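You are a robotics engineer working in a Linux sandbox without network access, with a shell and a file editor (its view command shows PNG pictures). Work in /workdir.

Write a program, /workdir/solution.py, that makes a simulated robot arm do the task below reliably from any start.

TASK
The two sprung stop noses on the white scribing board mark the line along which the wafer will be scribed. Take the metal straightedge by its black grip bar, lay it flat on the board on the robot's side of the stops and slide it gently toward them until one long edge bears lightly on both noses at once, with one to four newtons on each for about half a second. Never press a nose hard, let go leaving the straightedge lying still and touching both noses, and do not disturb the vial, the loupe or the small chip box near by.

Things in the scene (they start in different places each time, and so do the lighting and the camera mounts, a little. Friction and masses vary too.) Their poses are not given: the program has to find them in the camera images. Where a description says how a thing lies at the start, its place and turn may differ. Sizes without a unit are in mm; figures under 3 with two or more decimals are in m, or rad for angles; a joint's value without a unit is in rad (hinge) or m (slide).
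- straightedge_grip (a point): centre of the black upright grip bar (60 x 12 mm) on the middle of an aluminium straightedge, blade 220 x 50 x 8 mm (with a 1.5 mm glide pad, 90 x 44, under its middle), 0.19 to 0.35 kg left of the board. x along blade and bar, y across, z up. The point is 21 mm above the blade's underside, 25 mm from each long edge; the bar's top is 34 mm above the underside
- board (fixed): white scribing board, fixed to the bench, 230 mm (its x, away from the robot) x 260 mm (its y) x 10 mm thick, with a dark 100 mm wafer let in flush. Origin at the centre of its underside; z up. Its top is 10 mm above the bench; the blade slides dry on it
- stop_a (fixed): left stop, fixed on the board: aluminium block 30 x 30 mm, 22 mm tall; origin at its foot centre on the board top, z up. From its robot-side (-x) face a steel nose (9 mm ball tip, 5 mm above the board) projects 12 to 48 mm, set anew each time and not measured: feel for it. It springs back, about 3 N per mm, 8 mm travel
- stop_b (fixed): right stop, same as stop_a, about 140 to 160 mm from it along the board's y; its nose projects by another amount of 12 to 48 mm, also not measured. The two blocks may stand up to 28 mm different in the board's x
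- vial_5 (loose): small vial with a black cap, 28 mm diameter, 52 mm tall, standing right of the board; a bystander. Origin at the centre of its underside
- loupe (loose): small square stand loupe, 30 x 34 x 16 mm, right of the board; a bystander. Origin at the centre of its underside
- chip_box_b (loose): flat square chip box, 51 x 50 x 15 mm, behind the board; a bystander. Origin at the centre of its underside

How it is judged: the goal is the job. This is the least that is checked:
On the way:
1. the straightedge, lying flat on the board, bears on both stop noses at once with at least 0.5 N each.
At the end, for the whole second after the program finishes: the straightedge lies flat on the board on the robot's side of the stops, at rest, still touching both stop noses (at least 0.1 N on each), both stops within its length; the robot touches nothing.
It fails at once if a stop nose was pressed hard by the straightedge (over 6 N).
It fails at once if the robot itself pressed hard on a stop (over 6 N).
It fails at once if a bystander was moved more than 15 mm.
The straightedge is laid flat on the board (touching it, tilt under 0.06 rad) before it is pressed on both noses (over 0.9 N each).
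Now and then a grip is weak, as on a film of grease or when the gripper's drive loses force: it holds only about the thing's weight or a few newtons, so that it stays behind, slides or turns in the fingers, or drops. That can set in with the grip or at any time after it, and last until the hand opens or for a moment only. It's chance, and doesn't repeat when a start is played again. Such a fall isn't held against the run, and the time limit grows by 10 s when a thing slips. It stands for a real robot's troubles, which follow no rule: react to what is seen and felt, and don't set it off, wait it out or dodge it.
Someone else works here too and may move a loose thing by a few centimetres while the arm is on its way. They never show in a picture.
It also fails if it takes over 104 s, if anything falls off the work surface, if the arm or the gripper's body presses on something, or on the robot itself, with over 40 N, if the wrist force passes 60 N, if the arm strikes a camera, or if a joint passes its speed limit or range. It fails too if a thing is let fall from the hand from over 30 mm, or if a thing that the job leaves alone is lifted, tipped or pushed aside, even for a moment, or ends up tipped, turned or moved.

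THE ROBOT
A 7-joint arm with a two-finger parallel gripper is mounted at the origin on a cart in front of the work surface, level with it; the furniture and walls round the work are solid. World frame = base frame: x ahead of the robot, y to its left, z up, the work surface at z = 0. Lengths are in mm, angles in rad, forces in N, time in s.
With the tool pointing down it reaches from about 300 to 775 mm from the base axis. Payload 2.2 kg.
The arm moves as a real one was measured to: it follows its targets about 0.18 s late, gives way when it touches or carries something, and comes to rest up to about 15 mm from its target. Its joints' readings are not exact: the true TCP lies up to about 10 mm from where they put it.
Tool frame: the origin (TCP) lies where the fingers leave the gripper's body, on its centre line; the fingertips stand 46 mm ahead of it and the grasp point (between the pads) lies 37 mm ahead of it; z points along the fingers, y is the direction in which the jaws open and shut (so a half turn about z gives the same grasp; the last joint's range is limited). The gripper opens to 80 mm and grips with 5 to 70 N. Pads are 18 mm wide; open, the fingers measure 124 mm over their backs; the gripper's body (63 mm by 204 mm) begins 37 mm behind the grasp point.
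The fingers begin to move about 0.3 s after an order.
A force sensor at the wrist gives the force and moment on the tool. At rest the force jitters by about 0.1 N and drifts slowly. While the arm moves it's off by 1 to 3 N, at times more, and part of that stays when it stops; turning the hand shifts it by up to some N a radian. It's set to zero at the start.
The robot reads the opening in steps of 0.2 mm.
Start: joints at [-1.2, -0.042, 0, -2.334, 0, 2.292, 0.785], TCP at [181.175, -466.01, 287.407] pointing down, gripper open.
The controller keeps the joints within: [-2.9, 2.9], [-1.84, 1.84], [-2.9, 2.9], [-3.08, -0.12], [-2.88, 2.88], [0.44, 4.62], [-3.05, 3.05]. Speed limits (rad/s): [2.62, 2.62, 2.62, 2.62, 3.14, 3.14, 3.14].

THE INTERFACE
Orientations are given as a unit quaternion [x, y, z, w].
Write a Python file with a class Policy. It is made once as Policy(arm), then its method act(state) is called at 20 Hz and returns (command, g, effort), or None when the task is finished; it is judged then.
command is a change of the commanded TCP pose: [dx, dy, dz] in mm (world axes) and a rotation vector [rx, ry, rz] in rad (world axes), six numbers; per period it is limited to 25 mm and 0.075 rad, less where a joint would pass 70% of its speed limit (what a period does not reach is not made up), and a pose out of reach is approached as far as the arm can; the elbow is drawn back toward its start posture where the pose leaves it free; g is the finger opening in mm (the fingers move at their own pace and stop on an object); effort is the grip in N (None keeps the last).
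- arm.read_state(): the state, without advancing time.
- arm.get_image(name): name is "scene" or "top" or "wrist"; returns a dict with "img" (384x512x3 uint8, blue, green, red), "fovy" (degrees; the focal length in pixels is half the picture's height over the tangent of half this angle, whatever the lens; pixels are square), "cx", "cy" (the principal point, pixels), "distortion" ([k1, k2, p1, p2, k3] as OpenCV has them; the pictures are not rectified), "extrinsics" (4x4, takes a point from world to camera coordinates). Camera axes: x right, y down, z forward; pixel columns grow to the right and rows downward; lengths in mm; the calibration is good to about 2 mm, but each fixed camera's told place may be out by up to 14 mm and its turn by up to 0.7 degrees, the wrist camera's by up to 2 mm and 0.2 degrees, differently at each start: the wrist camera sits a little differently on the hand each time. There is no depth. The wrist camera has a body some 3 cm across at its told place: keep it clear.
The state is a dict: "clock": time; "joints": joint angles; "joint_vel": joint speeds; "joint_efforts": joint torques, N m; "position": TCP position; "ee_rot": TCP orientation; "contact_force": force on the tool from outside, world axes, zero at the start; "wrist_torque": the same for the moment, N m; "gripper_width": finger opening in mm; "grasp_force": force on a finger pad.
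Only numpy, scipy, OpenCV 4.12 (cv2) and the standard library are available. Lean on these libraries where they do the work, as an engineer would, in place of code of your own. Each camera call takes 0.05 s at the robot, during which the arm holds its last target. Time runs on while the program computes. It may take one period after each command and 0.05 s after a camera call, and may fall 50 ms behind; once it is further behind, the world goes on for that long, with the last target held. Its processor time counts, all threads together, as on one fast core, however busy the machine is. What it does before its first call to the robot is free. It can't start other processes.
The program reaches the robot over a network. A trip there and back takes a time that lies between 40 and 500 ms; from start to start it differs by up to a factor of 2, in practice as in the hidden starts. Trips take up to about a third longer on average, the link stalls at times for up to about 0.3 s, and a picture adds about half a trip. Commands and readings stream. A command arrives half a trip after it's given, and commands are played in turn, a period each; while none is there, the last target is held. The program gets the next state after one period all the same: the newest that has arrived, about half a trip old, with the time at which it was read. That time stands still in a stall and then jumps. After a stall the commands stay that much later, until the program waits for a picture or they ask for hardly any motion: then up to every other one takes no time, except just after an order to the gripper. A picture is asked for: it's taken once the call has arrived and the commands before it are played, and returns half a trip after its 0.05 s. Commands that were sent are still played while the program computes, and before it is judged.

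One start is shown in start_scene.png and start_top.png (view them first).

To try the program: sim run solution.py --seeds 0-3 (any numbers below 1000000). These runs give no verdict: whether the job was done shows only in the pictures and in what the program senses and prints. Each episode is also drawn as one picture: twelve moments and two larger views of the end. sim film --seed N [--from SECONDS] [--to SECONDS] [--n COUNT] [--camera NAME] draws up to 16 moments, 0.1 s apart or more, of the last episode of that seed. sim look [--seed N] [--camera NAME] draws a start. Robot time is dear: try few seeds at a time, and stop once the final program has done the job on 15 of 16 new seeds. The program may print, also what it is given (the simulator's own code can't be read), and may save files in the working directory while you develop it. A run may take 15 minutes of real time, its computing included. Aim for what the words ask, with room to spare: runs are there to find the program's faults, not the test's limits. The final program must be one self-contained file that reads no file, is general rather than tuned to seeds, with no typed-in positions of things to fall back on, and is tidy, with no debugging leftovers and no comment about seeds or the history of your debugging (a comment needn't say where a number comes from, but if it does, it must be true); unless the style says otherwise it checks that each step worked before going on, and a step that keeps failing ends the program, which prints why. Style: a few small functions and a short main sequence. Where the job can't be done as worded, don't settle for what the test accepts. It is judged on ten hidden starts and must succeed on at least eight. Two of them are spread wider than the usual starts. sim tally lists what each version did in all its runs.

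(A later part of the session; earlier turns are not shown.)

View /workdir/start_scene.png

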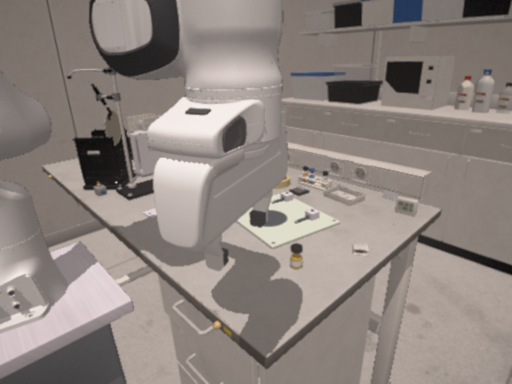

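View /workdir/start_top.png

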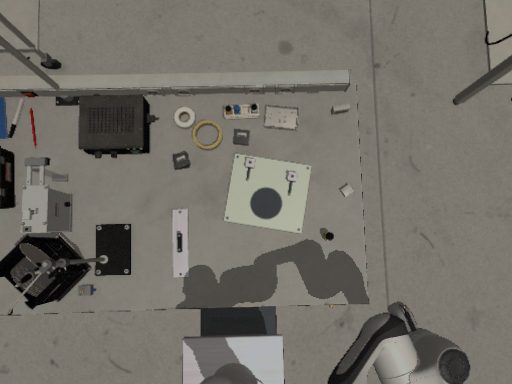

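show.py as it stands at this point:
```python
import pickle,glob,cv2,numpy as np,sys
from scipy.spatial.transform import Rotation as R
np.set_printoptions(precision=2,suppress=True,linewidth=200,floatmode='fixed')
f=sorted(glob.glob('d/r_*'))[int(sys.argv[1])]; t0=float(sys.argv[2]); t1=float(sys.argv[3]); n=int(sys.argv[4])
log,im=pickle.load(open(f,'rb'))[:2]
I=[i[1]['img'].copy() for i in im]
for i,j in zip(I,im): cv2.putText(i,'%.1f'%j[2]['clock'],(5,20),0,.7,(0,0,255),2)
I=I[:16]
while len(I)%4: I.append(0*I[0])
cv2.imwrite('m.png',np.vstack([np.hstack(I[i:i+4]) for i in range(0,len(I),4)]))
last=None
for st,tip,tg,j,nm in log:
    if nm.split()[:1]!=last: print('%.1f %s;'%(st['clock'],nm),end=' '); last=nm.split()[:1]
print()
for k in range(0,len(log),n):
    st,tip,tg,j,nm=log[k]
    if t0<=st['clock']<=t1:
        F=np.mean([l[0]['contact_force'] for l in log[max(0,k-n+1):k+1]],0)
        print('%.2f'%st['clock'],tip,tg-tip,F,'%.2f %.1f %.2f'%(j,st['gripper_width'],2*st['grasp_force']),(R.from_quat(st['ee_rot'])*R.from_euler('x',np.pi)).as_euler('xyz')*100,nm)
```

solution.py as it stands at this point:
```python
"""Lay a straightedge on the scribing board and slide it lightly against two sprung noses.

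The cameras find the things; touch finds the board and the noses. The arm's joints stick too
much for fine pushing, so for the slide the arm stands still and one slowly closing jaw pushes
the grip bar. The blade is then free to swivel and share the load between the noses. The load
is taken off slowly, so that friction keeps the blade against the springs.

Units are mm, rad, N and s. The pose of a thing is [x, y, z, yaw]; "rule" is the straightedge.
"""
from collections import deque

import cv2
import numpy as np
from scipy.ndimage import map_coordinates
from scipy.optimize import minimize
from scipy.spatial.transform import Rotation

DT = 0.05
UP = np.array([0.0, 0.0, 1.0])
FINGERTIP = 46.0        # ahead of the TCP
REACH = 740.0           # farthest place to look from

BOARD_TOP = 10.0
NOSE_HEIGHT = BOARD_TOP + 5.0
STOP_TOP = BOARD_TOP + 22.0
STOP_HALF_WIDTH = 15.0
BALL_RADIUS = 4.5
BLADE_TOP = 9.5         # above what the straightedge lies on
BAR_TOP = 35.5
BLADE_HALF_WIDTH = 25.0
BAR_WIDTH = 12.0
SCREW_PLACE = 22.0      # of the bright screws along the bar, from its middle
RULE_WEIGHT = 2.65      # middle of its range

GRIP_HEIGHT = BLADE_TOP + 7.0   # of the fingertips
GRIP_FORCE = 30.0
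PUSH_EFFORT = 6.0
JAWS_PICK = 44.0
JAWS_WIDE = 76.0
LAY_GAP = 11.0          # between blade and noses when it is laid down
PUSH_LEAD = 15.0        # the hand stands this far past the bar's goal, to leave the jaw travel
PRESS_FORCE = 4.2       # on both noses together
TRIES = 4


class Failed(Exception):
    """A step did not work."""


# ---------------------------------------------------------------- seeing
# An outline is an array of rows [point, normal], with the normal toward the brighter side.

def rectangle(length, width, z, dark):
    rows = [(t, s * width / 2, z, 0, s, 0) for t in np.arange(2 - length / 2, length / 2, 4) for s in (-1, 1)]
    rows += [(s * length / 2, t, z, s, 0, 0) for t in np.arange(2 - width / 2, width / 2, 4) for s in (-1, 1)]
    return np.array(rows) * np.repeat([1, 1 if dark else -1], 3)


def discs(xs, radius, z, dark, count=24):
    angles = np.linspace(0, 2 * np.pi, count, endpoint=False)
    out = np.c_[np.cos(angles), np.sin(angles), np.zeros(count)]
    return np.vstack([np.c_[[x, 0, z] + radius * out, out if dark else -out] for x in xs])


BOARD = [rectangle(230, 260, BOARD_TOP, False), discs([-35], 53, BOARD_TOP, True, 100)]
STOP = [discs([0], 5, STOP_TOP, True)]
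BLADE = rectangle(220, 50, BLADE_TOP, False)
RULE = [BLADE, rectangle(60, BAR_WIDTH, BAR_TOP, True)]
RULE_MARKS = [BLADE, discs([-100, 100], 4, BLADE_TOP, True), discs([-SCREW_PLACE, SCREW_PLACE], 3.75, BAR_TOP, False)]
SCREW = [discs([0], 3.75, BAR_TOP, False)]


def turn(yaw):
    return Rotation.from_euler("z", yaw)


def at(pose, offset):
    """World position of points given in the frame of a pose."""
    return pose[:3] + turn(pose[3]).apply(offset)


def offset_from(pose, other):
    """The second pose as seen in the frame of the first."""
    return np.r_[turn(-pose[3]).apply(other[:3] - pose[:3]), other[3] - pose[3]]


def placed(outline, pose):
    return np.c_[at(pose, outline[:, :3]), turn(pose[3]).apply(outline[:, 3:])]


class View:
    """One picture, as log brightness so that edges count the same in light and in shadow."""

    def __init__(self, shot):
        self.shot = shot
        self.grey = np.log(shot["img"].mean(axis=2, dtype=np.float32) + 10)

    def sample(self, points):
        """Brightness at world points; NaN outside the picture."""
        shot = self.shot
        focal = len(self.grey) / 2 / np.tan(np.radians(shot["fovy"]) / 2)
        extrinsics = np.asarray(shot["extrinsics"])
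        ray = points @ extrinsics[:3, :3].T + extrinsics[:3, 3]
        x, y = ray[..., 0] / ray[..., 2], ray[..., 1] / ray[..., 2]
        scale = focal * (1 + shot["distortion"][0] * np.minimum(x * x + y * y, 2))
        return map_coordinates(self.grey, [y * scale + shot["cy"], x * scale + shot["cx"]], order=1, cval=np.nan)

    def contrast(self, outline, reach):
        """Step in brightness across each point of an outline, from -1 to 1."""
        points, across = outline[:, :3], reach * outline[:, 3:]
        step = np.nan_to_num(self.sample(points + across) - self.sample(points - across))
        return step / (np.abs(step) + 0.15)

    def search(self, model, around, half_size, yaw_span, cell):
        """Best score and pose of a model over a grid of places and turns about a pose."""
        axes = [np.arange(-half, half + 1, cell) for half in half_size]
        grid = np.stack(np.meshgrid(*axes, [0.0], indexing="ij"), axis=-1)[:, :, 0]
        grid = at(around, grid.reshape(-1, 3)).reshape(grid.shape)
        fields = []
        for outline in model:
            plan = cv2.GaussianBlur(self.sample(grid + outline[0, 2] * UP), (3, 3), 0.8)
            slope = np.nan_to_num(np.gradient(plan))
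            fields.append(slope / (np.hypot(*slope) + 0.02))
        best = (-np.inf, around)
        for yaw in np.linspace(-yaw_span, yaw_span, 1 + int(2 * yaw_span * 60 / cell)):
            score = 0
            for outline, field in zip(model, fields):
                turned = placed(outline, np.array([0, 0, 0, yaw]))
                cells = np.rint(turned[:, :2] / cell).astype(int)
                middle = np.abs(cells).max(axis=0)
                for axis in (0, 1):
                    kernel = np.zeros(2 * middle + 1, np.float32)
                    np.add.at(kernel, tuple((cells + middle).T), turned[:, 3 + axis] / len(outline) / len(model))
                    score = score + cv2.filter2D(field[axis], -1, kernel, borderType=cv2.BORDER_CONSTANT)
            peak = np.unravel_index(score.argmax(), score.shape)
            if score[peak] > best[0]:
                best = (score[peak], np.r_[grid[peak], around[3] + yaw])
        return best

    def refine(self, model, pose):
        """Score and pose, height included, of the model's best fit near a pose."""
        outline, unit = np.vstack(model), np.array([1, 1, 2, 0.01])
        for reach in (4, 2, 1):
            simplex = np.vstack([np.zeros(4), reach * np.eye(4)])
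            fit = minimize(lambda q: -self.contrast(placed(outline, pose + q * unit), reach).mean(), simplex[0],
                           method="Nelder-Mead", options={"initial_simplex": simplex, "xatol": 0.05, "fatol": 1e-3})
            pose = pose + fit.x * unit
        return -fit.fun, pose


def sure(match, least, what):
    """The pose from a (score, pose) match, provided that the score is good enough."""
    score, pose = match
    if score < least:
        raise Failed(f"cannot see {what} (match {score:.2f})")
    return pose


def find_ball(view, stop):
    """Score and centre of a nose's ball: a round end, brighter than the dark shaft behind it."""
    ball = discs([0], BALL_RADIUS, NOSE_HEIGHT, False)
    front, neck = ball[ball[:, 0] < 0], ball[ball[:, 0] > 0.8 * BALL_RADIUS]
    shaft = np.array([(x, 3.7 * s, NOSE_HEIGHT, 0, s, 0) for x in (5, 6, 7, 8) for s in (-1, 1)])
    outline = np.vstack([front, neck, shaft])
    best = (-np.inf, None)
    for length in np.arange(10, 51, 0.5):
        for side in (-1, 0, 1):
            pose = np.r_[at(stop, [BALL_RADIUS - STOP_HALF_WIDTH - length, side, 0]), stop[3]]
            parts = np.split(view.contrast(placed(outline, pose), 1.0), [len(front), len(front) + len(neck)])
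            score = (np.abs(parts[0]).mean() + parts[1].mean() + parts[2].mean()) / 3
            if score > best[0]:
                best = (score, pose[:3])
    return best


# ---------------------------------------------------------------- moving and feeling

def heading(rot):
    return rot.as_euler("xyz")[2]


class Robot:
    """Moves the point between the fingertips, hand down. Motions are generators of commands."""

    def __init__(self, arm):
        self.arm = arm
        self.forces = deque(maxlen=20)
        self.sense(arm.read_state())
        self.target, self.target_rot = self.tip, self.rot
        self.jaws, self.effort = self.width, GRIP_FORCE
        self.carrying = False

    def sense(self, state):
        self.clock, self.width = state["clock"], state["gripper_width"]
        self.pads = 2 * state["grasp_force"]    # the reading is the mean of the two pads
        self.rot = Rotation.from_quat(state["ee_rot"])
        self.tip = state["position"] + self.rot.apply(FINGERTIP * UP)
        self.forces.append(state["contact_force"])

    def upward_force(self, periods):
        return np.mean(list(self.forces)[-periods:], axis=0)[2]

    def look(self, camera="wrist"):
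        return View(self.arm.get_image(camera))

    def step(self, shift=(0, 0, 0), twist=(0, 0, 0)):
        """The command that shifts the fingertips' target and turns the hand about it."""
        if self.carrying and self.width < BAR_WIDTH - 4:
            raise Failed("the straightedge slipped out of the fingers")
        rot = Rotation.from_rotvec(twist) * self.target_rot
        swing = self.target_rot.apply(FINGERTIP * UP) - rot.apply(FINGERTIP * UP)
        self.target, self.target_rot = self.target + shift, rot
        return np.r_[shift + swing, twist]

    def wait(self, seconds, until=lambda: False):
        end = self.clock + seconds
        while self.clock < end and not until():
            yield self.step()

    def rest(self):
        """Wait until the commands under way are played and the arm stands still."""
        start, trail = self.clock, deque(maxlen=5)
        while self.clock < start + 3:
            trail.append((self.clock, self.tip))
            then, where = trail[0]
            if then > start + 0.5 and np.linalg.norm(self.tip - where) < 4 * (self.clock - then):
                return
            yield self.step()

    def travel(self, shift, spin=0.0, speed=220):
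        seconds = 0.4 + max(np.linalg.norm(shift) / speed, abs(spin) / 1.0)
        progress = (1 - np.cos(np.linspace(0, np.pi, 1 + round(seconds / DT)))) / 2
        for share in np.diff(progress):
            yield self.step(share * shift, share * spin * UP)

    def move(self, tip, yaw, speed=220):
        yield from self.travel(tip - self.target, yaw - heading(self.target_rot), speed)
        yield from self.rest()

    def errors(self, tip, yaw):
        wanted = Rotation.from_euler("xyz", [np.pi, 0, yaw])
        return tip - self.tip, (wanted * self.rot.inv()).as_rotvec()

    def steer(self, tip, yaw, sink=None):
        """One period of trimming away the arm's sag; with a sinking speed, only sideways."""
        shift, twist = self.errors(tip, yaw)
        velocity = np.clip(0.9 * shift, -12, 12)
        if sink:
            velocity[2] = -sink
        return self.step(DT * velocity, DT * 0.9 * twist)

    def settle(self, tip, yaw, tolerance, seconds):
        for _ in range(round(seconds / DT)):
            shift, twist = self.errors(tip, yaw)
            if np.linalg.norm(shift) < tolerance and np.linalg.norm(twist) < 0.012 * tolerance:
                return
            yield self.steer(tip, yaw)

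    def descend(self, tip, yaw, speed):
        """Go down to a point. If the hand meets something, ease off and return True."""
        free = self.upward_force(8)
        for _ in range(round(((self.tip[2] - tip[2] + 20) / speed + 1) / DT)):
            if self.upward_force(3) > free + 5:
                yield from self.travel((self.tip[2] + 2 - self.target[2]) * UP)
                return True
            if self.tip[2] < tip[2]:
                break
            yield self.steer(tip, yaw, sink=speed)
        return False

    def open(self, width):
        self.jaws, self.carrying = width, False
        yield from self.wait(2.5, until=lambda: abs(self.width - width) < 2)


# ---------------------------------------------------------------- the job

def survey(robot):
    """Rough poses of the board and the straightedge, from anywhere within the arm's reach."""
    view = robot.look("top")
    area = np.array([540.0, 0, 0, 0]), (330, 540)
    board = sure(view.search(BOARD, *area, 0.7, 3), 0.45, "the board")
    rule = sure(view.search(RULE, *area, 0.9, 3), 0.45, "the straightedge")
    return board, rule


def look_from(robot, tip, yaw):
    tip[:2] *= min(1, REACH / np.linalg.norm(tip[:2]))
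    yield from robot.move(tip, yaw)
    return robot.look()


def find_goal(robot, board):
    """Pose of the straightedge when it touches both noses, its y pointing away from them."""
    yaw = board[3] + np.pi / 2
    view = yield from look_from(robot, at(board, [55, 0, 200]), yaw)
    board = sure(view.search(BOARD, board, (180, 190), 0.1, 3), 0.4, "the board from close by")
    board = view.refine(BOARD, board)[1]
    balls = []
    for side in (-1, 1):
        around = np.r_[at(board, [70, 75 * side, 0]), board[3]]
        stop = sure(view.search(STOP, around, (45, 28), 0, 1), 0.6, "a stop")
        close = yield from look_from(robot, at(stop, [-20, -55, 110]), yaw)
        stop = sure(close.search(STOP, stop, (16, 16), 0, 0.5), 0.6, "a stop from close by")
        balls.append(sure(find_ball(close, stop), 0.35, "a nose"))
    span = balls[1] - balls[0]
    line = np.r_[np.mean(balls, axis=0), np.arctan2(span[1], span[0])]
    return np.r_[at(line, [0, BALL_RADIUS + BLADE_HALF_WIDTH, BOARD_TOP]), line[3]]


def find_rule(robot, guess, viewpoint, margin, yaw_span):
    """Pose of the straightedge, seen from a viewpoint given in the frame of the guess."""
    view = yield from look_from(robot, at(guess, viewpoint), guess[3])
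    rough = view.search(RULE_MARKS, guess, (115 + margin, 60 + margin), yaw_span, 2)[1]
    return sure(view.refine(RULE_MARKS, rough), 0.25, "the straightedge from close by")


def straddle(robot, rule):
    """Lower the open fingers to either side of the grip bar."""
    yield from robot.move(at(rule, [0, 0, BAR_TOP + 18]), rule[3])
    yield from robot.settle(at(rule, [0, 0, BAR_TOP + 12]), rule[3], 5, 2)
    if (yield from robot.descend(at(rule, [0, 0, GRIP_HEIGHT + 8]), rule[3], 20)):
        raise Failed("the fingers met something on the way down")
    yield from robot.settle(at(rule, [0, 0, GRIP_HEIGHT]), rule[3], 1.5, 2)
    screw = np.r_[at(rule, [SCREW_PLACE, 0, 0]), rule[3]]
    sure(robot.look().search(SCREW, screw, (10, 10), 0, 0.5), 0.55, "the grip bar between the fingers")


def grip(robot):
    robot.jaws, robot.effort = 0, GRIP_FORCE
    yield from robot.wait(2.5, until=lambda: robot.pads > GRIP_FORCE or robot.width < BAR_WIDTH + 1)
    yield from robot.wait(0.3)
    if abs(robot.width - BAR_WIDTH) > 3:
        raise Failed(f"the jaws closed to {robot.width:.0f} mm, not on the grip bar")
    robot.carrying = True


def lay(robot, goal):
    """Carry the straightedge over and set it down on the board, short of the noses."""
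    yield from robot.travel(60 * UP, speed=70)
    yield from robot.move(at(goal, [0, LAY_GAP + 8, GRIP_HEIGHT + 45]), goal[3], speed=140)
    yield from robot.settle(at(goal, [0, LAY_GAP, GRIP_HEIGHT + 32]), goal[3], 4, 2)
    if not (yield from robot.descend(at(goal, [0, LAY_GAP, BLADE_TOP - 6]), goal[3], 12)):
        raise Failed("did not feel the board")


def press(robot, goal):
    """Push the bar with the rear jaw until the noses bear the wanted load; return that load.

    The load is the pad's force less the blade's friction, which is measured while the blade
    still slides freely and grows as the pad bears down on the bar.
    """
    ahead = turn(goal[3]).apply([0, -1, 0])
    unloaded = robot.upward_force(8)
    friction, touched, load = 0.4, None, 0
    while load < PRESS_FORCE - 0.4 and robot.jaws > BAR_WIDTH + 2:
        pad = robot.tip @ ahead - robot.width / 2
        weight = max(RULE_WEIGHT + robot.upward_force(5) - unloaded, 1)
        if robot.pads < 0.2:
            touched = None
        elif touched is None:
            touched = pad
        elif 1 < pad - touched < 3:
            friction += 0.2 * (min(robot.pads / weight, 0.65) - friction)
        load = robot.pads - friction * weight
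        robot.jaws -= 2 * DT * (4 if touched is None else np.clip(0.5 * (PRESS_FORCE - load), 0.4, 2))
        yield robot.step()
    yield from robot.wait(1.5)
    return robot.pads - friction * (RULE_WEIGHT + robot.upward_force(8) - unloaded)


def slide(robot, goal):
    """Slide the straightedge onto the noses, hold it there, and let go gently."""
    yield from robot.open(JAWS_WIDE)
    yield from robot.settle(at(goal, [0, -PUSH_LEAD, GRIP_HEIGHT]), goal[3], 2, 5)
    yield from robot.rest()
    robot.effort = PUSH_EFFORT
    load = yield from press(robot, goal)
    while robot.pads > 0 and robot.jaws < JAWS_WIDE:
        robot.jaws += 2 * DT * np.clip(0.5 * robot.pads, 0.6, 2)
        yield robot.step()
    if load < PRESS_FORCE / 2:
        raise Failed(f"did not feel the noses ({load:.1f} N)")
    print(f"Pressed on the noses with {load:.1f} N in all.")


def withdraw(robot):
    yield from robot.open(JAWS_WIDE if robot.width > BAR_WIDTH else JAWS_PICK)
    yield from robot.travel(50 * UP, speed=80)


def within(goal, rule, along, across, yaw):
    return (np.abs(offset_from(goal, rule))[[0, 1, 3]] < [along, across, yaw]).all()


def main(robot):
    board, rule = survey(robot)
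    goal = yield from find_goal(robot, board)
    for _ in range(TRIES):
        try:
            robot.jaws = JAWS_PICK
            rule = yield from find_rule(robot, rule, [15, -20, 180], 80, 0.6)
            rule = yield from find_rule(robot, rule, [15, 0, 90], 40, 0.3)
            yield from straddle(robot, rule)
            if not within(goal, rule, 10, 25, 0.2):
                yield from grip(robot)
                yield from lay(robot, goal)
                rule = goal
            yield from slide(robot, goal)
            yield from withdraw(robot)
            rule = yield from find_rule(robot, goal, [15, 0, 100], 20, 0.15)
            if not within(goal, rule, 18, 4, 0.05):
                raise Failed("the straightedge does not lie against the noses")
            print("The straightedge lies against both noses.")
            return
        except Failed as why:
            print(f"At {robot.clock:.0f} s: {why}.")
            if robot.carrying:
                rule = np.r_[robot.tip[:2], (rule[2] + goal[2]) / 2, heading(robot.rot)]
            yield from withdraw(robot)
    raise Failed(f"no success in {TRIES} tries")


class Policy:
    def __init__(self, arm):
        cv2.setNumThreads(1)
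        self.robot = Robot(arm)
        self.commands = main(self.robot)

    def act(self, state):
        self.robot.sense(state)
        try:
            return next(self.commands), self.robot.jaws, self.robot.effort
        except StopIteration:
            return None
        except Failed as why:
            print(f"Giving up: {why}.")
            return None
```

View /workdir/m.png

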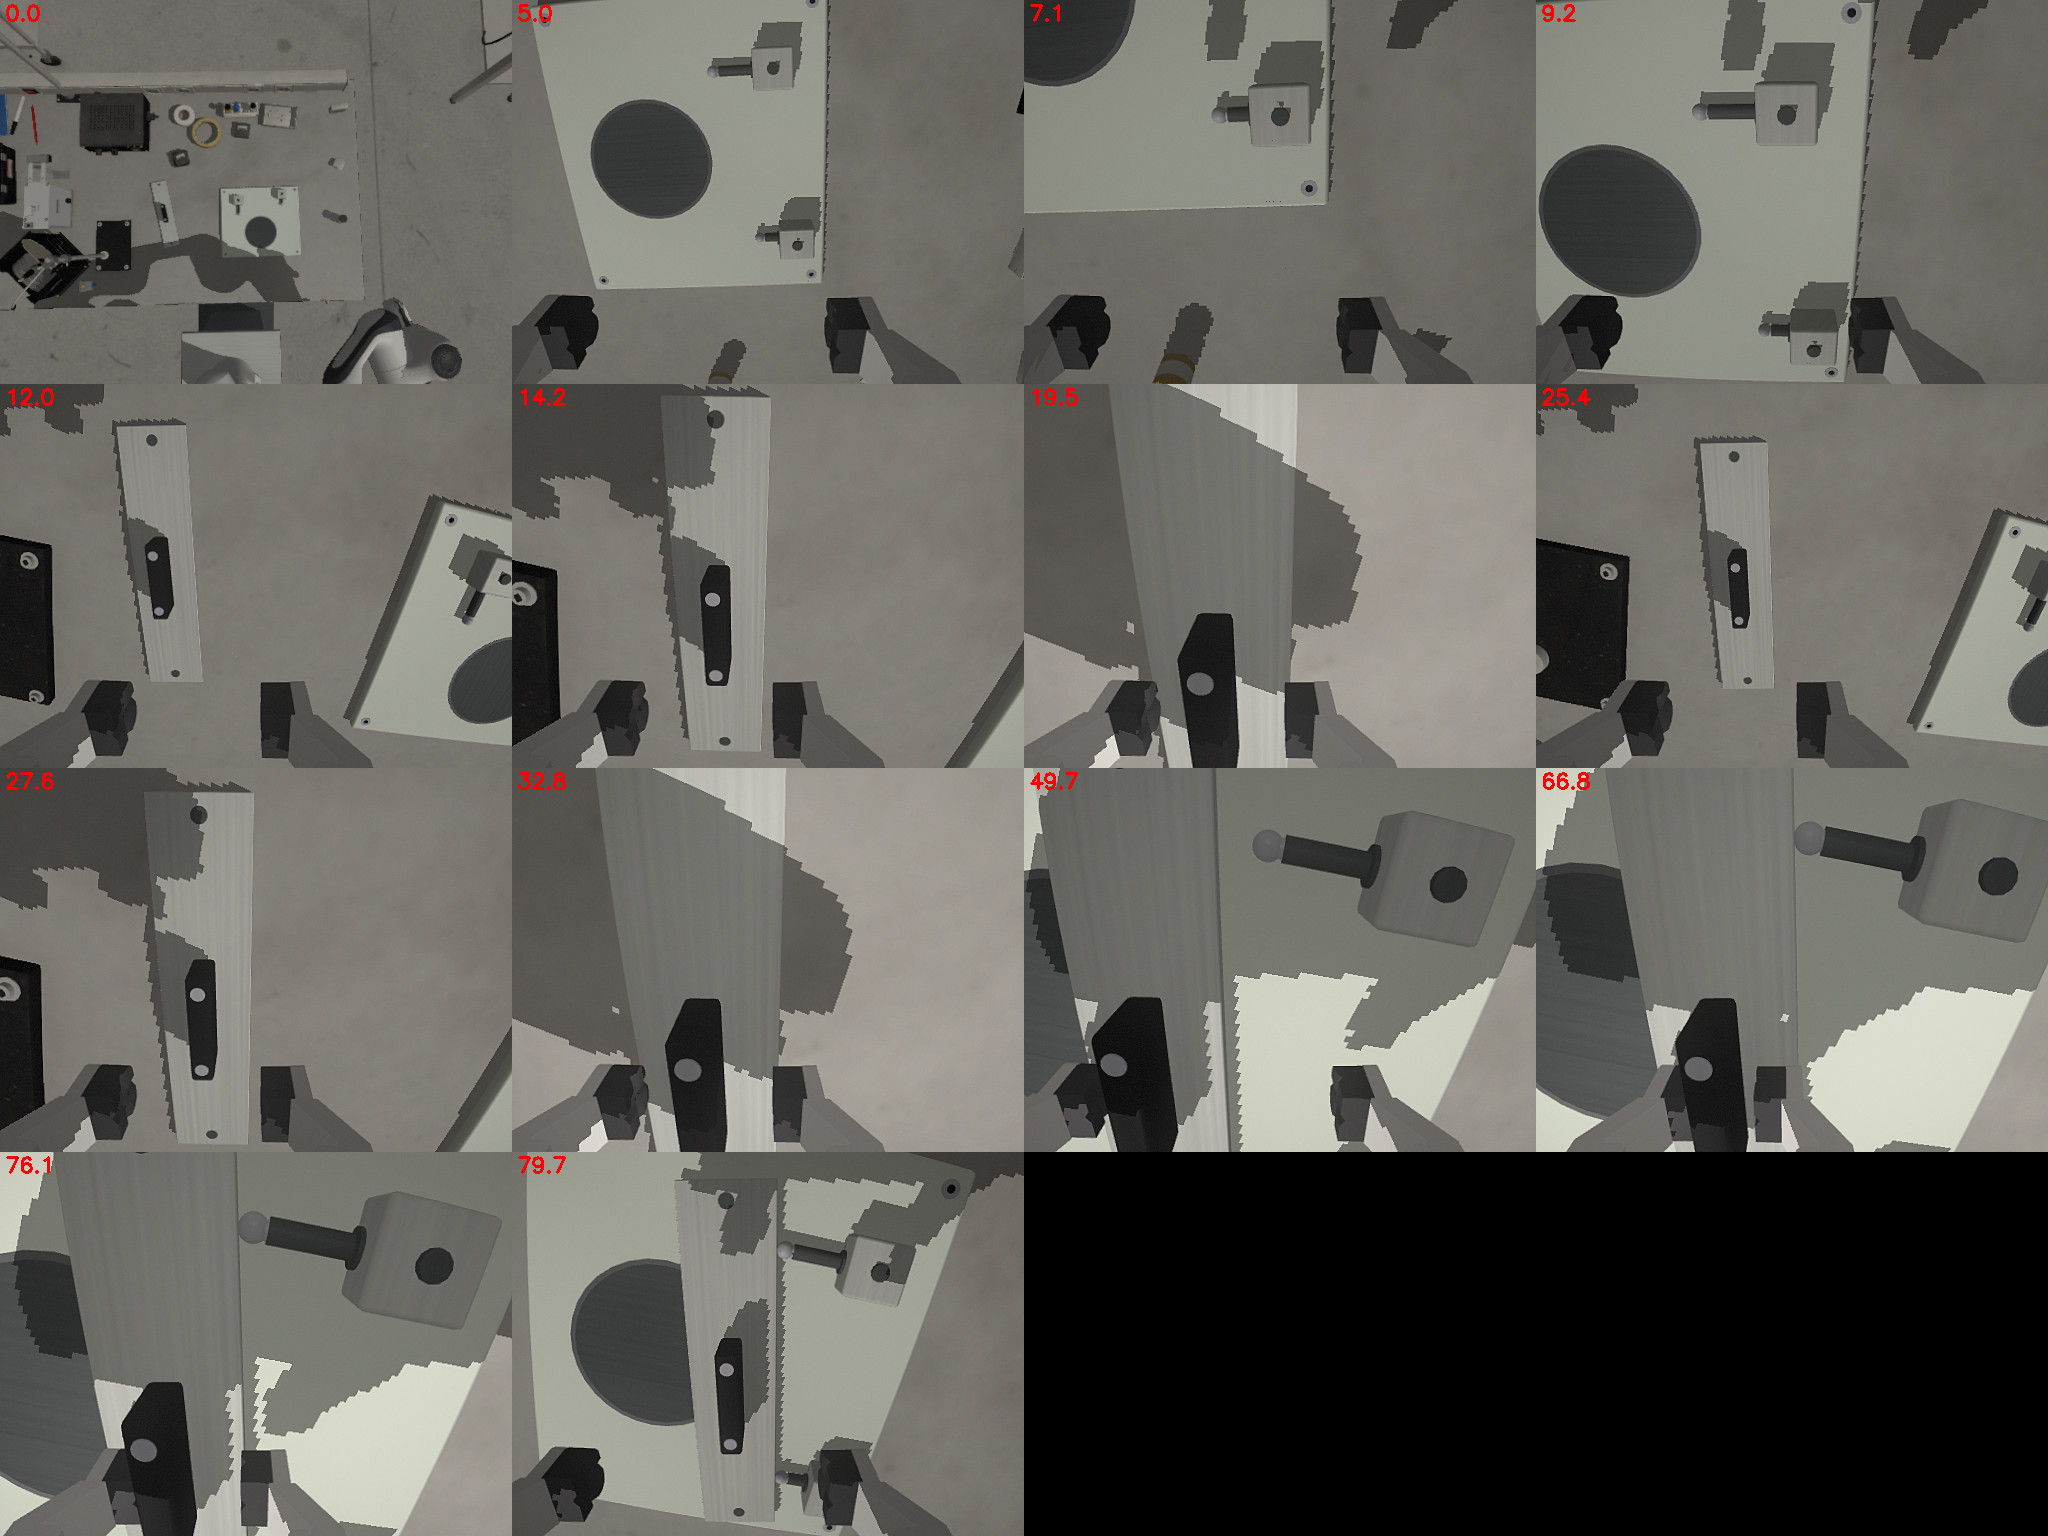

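```bash
cd /workdir; python3 show.py -1 19 23 4 | tail -n +2; cat > nose.py <<'E'
import pickle,glob,sys
from solution import *
np.set_printoptions(precision=2,suppress=True,linewidth=200)
O=[]
for f in sorted(glob.glob('d/r_*'))[-int(sys.argv[1]):]:
    log,im,S=pickle.load(open(f,'rb'))
    try:
        stop=[s[2] for s in S if s[0]=='a stop from close by'][1]; ball=[s[2] for s in S if s[0]=='a nose'][1]
        V=[View(i[1]) for i in im[-4:-1]]
        L=np.linalg.norm(ball-stop[:3]); res=.1
        a,b=np.meshgrid(np.arange(-8,62,res),np.arange(-9,9,res))
        P=[];
        for v in V:
            s=v.search(STOP,stop,(16,16),0,.25)[1]
            pts=at(s,np.c_[a.ravel()-L,b.ravel(),np.full(a.size,15.)]).reshape(a.shape+(3,))
            P.append(np.nan_to_num(v.sample(pts),nan=4).astype(np.float32))
        def shift(A,B,x0,x1,h):
            i0,i1=int((x0+8)/res),int((x1+8)/res); j=int((9-h)/res)
            g=lambda I:cv2.Sobel(cv2.GaussianBlur(I,(0,0),2),-1,1,0)
            m=cv2.matchTemplate(g(B)[j-20:-j+20,i0-25:i1+25],g(A)[j:-j,i0:i1],cv2.TM_CCOEFF_NORMED)
            y,x=np.unravel_index(m.argmax(),m.shape); x=min(max(x,1),49); l,c,r=m[y,x-1:x+2]
            return (x-25+.5*(l-r)/(l-2*c+r))*res,c
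        out=[]
        for k in (1,2):
            n=shift(P[0],P[k],1,6.5,5); c=shift(P[0],P[k],L-18.5,L-14,6.5); out.append('%.2f N (q %.2f %.2f)'%(3*(n[0]-c[0]),n[1],c[1]))
        print(f[-9:],'len %.0f'%(L-10.5),'pressed',out[0],'left',out[1])
        O.append(np.hstack([np.clip(np.exp(p)*1.2,0,255) for p in P]))
    except Exception as e: print(f,repr(e))
cv2.imwrite('n.png',np.vstack(O))
E
python3 nose.py 1
```

View /workdir/n.png

```text
19.11 [519.45 221.29  17.06] [ 7.82  5.70 -1.37] [-0.97 -1.39 -0.06] 44.00 44.0 0.00 [-0.01 -0.14 23.74] straddle/settle
19.31 [520.12 221.57  17.00] [ 7.54  5.59 -1.32] [-0.84 -1.45 -0.11] 44.00 44.0 0.00 [-0.00 -0.22 23.72] straddle/settle
19.51 [520.75 221.85  16.95] [ 7.11  5.42 -1.26] [-1.11 -1.24  0.17] 0.00 44.0 0.00 [ 0.01 -0.30 23.72] grip/wait
19.99 [521.53 222.19  16.78] [ 6.33  5.08 -1.10] [-1.01 -1.29  0.04] 0.00 44.0 0.00 [ 0.03 -0.38 23.70] grip/wait
20.19 [521.53 222.19  16.77] [ 6.33  5.07 -1.09] [-1.08 -1.32 -0.11] 0.00 44.0 0.00 [ 0.03 -0.38 23.70] grip/wait
20.39 [521.50 222.19  16.75] [ 6.36  5.07 -1.06] [-1.02 -1.29 -0.03] 0.00 33.9 0.00 [ 0.03 -0.37 23.70] grip/wait
20.59 [521.52 222.23  16.77] [ 6.35  5.03 -1.08] [-1.29 -0.85  0.15] 0.00 14.2 3.65 [ 0.03 -0.38 23.72] grip/wait
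20.79 [521.52 222.40  16.81] [ 6.34  4.86 -1.12] [-2.74 -1.88  2.27] 0.00 11.9 59.96 [-0.00 -0.40 23.68] grip/wait
20.99 [521.58 222.36  16.83] [ 6.29  4.90 -0.20] [-1.52 -1.39  0.44] 0.00 11.9 15.91 [-0.01 -0.40 23.63] lay/travel
21.19 [521.59 222.36  16.84] [6.28 4.90 6.98] [-1.20 -1.35  0.32] 0.00 11.9 15.90 [-0.01 -0.41 23.63] lay/travel
21.39 [521.61 222.40  16.86] [ 6.25  4.86 19.56] [-1.57 -1.46  0.16] 0.00 11.9 15.90 [-0.00 -0.41 23.63] lay/travel
21.59 [523.15 222.67  17.93] [ 4.72  4.59 33.38] [-1.63 -1.34 -0.94] 0.00 11.9 15.90 [ 0.02 -0.71 23.58] lay/travel
21.79 [526.58 223.54  25.82] [ 1.28  3.72 38.99] [-1.33 -2.08 -1.67] 0.00 11.9 15.90 [ 0.10 -1.56 23.52] lay/travel
21.99 [529.68 224.24  41.57] [-1.82  3.02 30.41] [-1.33 -2.38 -0.44] 44.00 3.9 0.00 [ 0.03 -1.81 23.47] withdraw/open/wait
22.19 [531.98 225.92  57.84] [-4.11  1.34 14.14] [-0.74 -1.16  0.40] 44.00 0.5 0.00 [ 0.02 -2.08 23.60] withdraw/open/wait
22.39 [532.99 226.51  66.05] [-5.12  0.75  5.93] [-0.75 -1.46  0.21] 44.00 0.5 0.00 [ 0.01 -2.20 23.63] withdraw/open/wait
22.59 [532.87 226.47  66.24] [-5.01  0.79  5.74] [-1.11 -1.42  0.01] 44.00 10.5 0.00 [-0.00 -2.16 23.63] withdraw/open/wait
22.79 [532.86 226.47  66.24] [-5.00  0.79  5.74] [-1.11 -1.48 -0.22] 44.00 30.2 0.00 [-0.00 -2.15 23.64] withdraw/open/wait
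22.99 [532.86 226.45  66.22] [-5.00  0.81  6.98] [-1.12 -1.43 -0.22] 44.00 43.5 0.00 [-0.01 -2.15 23.63] withdraw/travel
46925.pkl len 36 pressed -0.10 N (q 0.92 0.85) left 0.06 N (q 0.98 0.97)
[ WARN:0@0.363] global loadsave.cpp:1063 imwrite_ Unsupported depth image for selected encoder is fallbacked to CV_8U.
```

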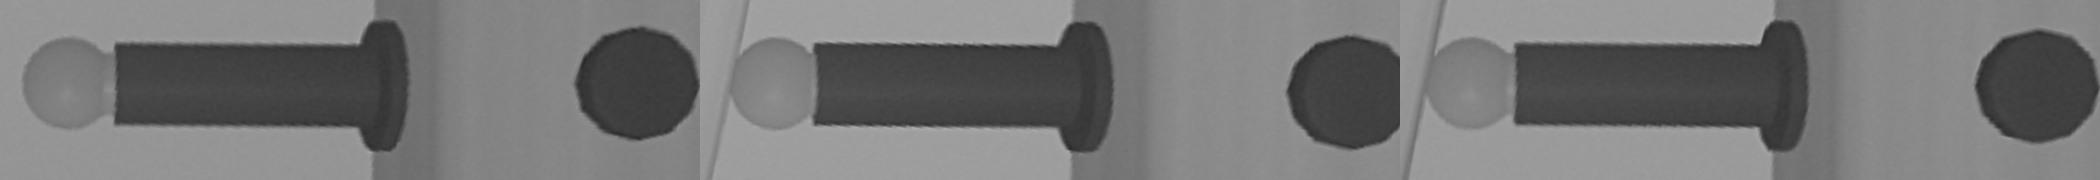

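```bash
cd /workdir; python3 - <<'E'
s=open('nose.py').read()
a=s.index('        def shift'); b=s.index("        O.append")
s=s[:a]+'''        def gap(I):
            I=cv2.GaussianBlur(I,(0,0),1.2); prof=np.gradient(I[62:118].mean(0)); i=90+prof[90:160].argmin(); w=np.minimum(prof[i-4:i+5],0); end=(w@np.arange(i-4,i+5))/w.sum()
            gy,gx=np.gradient(I); t=np.radians(np.r_[60:165:3,195:300:3]); best=(-1,)
            X,Y=np.meshgrid(np.arange(end-62,end-30,.25),np.arange(76,104,1.)); 
            for r in (44,45,46):
                u=X[...,None]+r*np.cos(t); v=Y[...,None]+r*np.sin(t)
                g=np.abs(map_coordinates(gx,[v,u],order=1)*np.cos(t)+map_coordinates(gy,[v,u],order=1)*np.sin(t)); sc=(g/(g+.02)).mean(-1)
                if sc.max()>best[0]: best=(sc.max(),X.ravel()[sc.argmax()])
            return (end-best[1])*res
        g=[gap(p) for p in P]
        print(f[-9:],'len %.0f free %.2f mm pressed %.2f N left %.2f N'%(L-10.5,g[0],3*(g[0]-g[1]),3*(g[0]-g[2])))
'''+s[b:].replace("np.vstack(O))","np.vstack(O).astype(np.uint8))")
open('nose.py','w').write(s)
s=open('solution.py').read()
s=s.replace('RULE_MARKS = [BLADE, discs','RULE_MARKS = [discs').replace('view.search(RULE_MARKS, guess','view.search([BLADE] + RULE_MARKS, guess').replace('JAWS_WIDE = 76.0','JAWS_WIDE = 78.0')
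open('solution.py','w').write(s)
E
python3 nose.py 1
cat > t2.py <<'E'
import pickle,glob
from solution import *
np.set_printoptions(precision=3,suppress=True,linewidth=200)
log,im,S=pickle.load(open(sorted(glob.glob('d/r_*'))[-1],'rb'))
R=[s[2] for s in S if s[0]=='the straightedge from close by']
for k,r in zip((4,5,7,8,-1),R):
    v=View(im[k][1]); m=v.search([BLADE]+RULE_MARKS,r,(135,80),.15,2); print(r,m[0],v.refine(RULE_MARKS,m[1]))
E
python3 t2.py
```

```text
46925.pkl len 36 free 4.73 mm pressed 1.88 N left 0.90 N
[521.883 220.976   0.131   0.233] 0.81683177 (np.float64(0.8628435730934143), array([521.909, 221.222,   0.744,   0.233]))
[521.981 222.45    0.496   0.237] 0.79605705 (np.float64(0.8516432642936707), array([521.886, 222.651,   0.664,   0.233]))
[522.828 220.267   0.041   0.236] 0.8332151 (np.float64(0.8634588122367859), array([522.922, 220.327,   0.72 ,   0.233]))
[522.05  221.487   0.477   0.239] 0.7905597 (np.float64(0.8584955334663391), array([522.022, 221.665,   0.722,   0.237]))
[ 519.549 -120.24    12.975    1.794] 0.5375429 (np.float64(0.8406450748443604), array([ 519.686, -119.946,   13.06 ,    1.801]))
```

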